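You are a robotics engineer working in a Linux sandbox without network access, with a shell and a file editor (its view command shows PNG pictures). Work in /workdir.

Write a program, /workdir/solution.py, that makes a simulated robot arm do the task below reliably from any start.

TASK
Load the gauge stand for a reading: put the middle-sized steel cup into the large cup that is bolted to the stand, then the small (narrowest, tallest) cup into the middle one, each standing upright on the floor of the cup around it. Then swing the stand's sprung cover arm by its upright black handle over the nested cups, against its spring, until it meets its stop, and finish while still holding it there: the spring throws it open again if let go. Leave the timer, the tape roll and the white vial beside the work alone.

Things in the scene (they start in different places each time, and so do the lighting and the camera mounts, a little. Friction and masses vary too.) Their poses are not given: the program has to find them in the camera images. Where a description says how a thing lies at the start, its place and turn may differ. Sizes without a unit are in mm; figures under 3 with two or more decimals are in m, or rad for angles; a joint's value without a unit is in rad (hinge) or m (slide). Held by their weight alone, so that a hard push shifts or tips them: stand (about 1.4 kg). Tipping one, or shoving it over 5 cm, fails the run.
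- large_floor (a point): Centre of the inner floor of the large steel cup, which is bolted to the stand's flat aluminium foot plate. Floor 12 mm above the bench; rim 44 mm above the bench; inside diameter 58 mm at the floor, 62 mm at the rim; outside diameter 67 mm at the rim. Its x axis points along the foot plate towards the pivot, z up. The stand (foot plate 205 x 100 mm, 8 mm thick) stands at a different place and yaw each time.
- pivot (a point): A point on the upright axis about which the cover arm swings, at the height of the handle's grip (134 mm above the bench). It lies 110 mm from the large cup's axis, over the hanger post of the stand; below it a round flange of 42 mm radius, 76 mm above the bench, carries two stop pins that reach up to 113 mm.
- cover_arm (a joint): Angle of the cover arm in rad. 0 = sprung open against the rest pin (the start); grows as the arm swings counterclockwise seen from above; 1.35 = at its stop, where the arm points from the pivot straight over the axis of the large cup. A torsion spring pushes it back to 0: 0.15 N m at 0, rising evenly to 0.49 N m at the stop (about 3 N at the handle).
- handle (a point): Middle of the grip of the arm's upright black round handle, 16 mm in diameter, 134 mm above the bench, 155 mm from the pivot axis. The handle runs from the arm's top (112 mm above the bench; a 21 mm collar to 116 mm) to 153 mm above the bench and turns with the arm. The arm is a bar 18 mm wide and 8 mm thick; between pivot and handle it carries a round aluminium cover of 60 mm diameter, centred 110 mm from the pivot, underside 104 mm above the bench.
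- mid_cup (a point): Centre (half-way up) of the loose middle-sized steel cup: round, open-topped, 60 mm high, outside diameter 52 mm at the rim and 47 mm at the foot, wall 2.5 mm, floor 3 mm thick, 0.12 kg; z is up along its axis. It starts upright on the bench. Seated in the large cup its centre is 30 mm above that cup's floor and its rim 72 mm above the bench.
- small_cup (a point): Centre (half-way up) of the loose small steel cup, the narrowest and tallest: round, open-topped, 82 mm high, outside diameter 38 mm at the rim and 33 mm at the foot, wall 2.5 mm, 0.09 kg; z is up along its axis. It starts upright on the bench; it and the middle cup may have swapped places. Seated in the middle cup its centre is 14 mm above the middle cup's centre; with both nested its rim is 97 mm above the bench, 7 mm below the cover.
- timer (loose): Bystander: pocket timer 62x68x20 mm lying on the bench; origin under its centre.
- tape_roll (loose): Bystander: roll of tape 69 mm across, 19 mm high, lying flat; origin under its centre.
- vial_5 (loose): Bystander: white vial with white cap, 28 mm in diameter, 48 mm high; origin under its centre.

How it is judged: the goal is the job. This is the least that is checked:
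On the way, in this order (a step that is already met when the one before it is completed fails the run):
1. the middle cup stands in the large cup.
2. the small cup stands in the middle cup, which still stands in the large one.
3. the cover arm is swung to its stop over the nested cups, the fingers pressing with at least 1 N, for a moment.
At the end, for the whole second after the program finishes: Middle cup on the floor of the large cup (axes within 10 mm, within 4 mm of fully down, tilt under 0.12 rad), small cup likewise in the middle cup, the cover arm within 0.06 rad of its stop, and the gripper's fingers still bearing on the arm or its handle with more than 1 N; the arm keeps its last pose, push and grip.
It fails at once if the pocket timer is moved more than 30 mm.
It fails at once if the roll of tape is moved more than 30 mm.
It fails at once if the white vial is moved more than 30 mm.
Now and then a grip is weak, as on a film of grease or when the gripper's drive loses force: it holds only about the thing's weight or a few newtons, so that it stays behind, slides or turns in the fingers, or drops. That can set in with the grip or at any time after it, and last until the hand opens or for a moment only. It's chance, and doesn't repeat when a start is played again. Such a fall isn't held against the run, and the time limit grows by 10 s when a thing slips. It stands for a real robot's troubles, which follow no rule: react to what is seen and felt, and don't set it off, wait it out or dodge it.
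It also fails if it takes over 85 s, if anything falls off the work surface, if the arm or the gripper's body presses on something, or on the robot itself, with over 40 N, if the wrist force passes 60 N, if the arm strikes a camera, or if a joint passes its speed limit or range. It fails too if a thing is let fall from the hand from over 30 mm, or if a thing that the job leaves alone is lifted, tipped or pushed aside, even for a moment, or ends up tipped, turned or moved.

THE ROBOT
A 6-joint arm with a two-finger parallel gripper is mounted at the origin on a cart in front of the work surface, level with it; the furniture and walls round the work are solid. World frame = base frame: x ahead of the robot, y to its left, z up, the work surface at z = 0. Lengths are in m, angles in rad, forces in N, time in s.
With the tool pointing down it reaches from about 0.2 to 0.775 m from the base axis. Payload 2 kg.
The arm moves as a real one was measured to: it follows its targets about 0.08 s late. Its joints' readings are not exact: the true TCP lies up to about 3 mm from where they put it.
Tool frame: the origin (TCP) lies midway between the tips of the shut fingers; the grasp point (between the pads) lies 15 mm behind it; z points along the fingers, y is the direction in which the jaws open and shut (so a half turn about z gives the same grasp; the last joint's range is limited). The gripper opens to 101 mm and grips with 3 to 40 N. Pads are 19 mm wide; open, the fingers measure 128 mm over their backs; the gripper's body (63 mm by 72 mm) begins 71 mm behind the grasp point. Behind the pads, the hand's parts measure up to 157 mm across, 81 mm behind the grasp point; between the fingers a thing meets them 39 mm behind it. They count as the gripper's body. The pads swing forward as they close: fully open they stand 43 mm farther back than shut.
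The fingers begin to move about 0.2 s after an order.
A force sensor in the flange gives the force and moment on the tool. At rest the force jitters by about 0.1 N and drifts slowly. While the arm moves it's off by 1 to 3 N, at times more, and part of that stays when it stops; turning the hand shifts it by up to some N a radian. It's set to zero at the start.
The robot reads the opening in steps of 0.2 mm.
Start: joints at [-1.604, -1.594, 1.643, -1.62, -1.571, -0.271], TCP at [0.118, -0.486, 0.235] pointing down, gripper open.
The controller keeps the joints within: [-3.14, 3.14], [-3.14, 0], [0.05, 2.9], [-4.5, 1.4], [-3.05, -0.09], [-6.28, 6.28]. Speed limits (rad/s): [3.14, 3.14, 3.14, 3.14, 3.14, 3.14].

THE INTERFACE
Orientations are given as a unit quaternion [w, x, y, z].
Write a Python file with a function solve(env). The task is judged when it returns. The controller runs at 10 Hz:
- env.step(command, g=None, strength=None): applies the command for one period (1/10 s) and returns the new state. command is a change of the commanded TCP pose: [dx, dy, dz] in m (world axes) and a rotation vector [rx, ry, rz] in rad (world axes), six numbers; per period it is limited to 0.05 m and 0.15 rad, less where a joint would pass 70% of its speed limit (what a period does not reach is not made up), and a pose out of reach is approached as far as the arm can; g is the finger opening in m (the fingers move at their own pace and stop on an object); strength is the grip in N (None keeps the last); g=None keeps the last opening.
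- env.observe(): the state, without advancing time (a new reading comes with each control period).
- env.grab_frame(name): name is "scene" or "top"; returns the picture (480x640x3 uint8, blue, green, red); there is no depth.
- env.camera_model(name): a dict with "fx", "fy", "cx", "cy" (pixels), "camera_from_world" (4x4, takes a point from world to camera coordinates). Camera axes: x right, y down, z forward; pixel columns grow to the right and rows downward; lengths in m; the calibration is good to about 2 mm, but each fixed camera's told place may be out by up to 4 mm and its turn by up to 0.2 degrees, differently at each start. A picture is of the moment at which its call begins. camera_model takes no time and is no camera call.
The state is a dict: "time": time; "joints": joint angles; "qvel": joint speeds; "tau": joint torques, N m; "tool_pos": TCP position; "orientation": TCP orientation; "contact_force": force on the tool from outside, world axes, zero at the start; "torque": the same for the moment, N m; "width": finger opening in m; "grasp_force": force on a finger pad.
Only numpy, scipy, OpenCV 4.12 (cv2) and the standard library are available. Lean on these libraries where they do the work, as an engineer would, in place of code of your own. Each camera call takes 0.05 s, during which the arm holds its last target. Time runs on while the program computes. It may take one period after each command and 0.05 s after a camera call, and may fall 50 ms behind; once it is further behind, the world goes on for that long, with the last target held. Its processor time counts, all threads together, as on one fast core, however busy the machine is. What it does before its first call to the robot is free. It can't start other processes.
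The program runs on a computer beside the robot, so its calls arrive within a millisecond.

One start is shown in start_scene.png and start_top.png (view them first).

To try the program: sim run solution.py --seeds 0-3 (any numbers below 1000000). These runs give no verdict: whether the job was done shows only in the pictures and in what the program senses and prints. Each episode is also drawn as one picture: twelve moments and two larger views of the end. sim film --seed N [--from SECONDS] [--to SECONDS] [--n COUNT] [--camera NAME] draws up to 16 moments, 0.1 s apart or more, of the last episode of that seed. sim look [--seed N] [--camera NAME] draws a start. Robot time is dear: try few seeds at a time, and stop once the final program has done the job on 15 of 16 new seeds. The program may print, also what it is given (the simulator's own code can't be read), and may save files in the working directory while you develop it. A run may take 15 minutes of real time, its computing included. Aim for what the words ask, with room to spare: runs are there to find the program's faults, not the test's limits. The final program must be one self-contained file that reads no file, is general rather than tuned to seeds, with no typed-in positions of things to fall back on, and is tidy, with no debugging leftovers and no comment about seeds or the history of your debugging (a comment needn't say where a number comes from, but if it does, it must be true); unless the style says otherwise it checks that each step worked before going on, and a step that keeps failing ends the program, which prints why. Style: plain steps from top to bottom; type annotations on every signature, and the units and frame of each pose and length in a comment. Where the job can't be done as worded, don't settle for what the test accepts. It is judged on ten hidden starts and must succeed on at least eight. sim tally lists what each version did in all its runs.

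View /workdir/start_scene.png

View /workdir/start_top.png

```bash
cd /workdir; ls -la; sim --help; sim run --help; sim film --help; sim look --help; nproc; python3 --version
```

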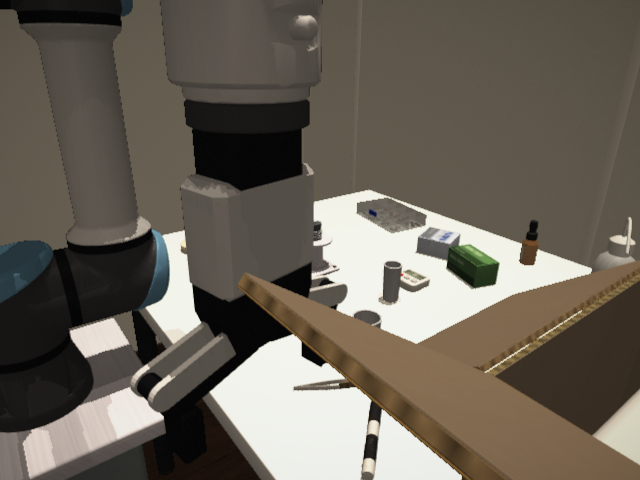

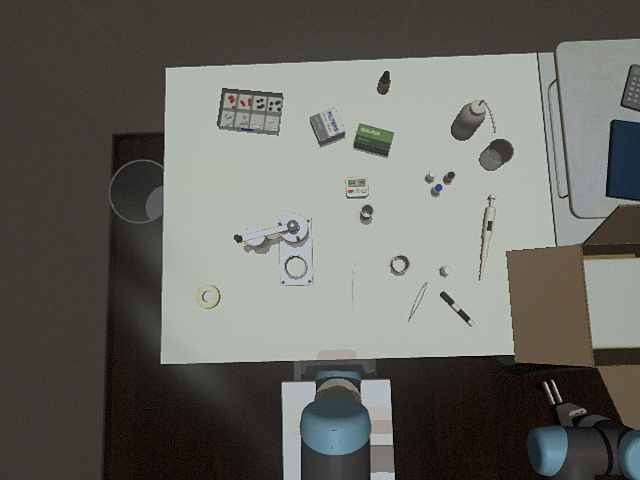

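```text
total 824
drwxr-xr-x  3 agent agent   4096 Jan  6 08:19 .
drwxr-xr-x 23 root  root    4096 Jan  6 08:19 ..
drwxr-xr-x  2 agent agent   4096 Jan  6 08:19 pics
-rw-r--r--  1 agent agent 311084 Jan  1  1970 start_scene.png
-rw-r--r--  1 agent agent 516319 Jan  1  1970 start_top.png
usage: sim [-h] {run,look,film,tally} ...

positional arguments:
  {run,look,film,tally}

options:
  -h, --help            show this help message and exit
usage: sim run [-h] [--seeds SEEDS] [--film] program

positional arguments:
  program

options:
  -h, --help     show this help message and exit
  --seeds SEEDS
  --film
usage: sim film [-h] [--seed SEED] [--from START] [--to STOP] [--n N]
                [--camera CAMERA]

options:
  -h, --help       show this help message and exit
  --seed SEED
  --from START
  --to STOP
  --n N
  --camera CAMERA
usage: sim look [-h] [--seed SEED] [--camera CAMERA]

options:
  -h, --help       show this help message and exit
  --seed SEED
  --camera CAMERA
4
Python 3.13.15
```

```bash
cd /workdir; for s in 1 2 3; do sim look --seed $s; done; sim look --seed 1 --camera top;  ls -la pics; python3 -c "import cv2,scipy,numpy;print(cv2.__version__)"; python3 -c "import matplotlib"; sim tally
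```

```text
picture: /workdir/pics/look_1.png
picture: /workdir/pics/look_2.png
picture: /workdir/pics/look_3.png
picture: /workdir/pics/look_4.png
total 1428
drwxr-xr-x 2 agent agent   4096 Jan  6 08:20 .
drwxr-xr-x 3 agent agent   4096 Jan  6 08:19 ..
-rw-r--r-- 1 agent agent 309316 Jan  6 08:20 look_1.png
-rw-r--r-- 1 agent agent 306701 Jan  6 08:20 look_2.png
-rw-r--r-- 1 agent agent 308061 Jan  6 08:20 look_3.png
-rw-r--r-- 1 agent agent 523483 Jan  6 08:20 look_4.png
4.12.0
no runs yet
Traceback (most recent call last):
  File "<string>", line 1, in <module>
    import matplotlib
ModuleNotFoundError: No module named 'matplotlib'
```

View /workdir/pics/look_1.png

View /workdir/pics/look_4.png

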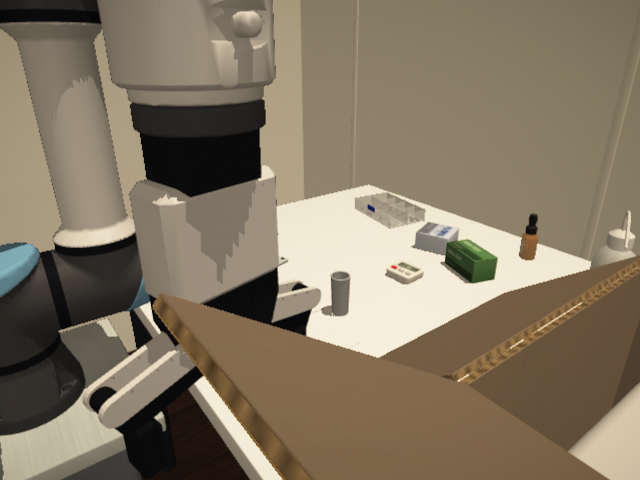

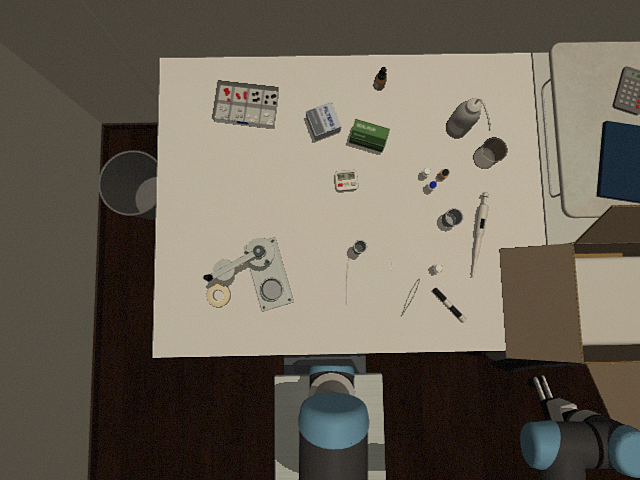

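```bash
cd /workdir; mkdir -p data dev; cat > dev/cap.py <<'E'
import numpy as np, pickle, time, os, glob
def solve(env):
    s=env.observe()
    d={'state':s}
    for c in('top','scene'):
        d[c+'_m']=env.camera_model(c)
        d[c]=[env.grab_frame(c) for _ in range(6 if c=='top' else 2)]
    n=len(glob.glob('/workdir/data/c*.pkl'))
    pickle.dump(d,open(f'/workdir/data/c{n:03d}_{os.getpid()}.pkl','wb'))
    np.set_printoptions(precision=4,suppress=True)
    print(n,s,d['top_m'],d['scene_m'],env.observe()['time'])
E
time sim run dev/cap.py --seeds 0-1; ls data
```

```text
seed 0: ran (1.7 s)
  peaks (forces smoothed over 0.04 s; joint_speed as a share of its limit): {'wrist_N': 0.03, 'joint_speed': 0.0}
  printed:
    1 {'time': 0.0, 'joints': array([-1.6043, -1.5939,  1.6434, -1.6203, -1.5708, -0.2713]), 'qvel': array([ 0.0007, -0.0001, -0.0005, -0.0005, -0.0004, -0.0001]), 'tau': array([  0.0106, -21.315 , -22.5239,  -2.4187,  -0.014 ,   0.0047]), 'tool_pos': array([ 0.1178, -0.4859,  0.235 ]), 'orientation': array([ 0.    ,  0.786 , -0.6182, -0.    ]), 'contact_force': array([0., 0., 0.]), 'torque': array([-0.    , -0.0004,  0.0002]), 'grasp_force': 0.0, 'width': 0.10077699999999999} {'fx': 461.7119575849465, 'fy': 461.7119575849465, 'cx': 319.2392724463508, 'cy': 237.327986899844, 'camera_from_world': array([[ 0.0041, -1.    ,  0.0022,  0.0406],
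           [-0.9895, -0.0043, -0.1447,  0.5839],
           [ 0.1448, -0.0016, -0.9895,  1.3334],
           [ 0.    ,  0.    ,  0.    ,  1.    ]])} {'fx': 462.80141654090454, 'fy': 462.80141654090454, 'cx': 323.27006852685713, 'cy': 236.99553135247524, 'camera_from_world': array([[ 0.8025, -0.596 , -0.0286, -0.4307],
           [-0.2545, -0.2986, -0.9198,  0.2385],
           [ 0.5396,  0.7454, -0.3913,  0.7249],
           [ 0.    ,  0.    ,  0.    ,  1.    ]])} 0.4
seed 1: ran (1.7 s)
  peaks (forces smoothed over 0.04 s; joint_speed as a share of its limit): {'wrist_N': 0.03, 'joint_speed': 0.0}
  printed:
    0 {'time': 0.0, 'joints': array([-1.6043, -1.5939,  1.6434, -1.6203, -1.5708, -0.2713]), 'qvel': array([ 0.0001,  0.0003, -0.0004, -0.0002,  0.0012,  0.0006]), 'tau': array([  0.0131, -21.3305, -22.518 ,  -2.417 ,  -0.0009,   0.011 ]), 'tool_pos': array([ 0.1178, -0.4859,  0.235 ]), 'orientation': array([ 0.    ,  0.786 , -0.6182, -0.    ]), 'contact_force': array([0., 0., 0.]), 'torque': array([0.0047, 0.0031, 0.0018]), 'grasp_force': 0.0, 'width': 0.10077699999999999} {'fx': 461.7119575849465, 'fy': 461.7119575849465, 'cx': 319.2392724463508, 'cy': 237.327986899844, 'camera_from_world': array([[-0.0193, -0.9998,  0.0056,  0.0334],
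           [-0.9926,  0.0184, -0.1203,  0.5518],
           [ 0.1202, -0.0079, -0.9927,  1.3444],
           [ 0.    ,  0.    ,  0.    ,  1.    ]])} {'fx': 462.80141654090454, 'fy': 462.80141654090454, 'cx': 323.27006852685713, 'cy': 236.99553135247524, 'camera_from_world': array([[ 0.8018, -0.5976, -0.0026, -0.4462],
           [-0.2368, -0.3137, -0.9195,  0.2405],
           [ 0.5487,  0.7379, -0.3931,  0.7004],
           [ 0.    ,  0.    ,  0.    ,  1.    ]])} 0.4
2 run
c000_929.pkl
c001_928.pkl

real	0m5.306s
user	0m0.023s
sys	0m0.005s
```

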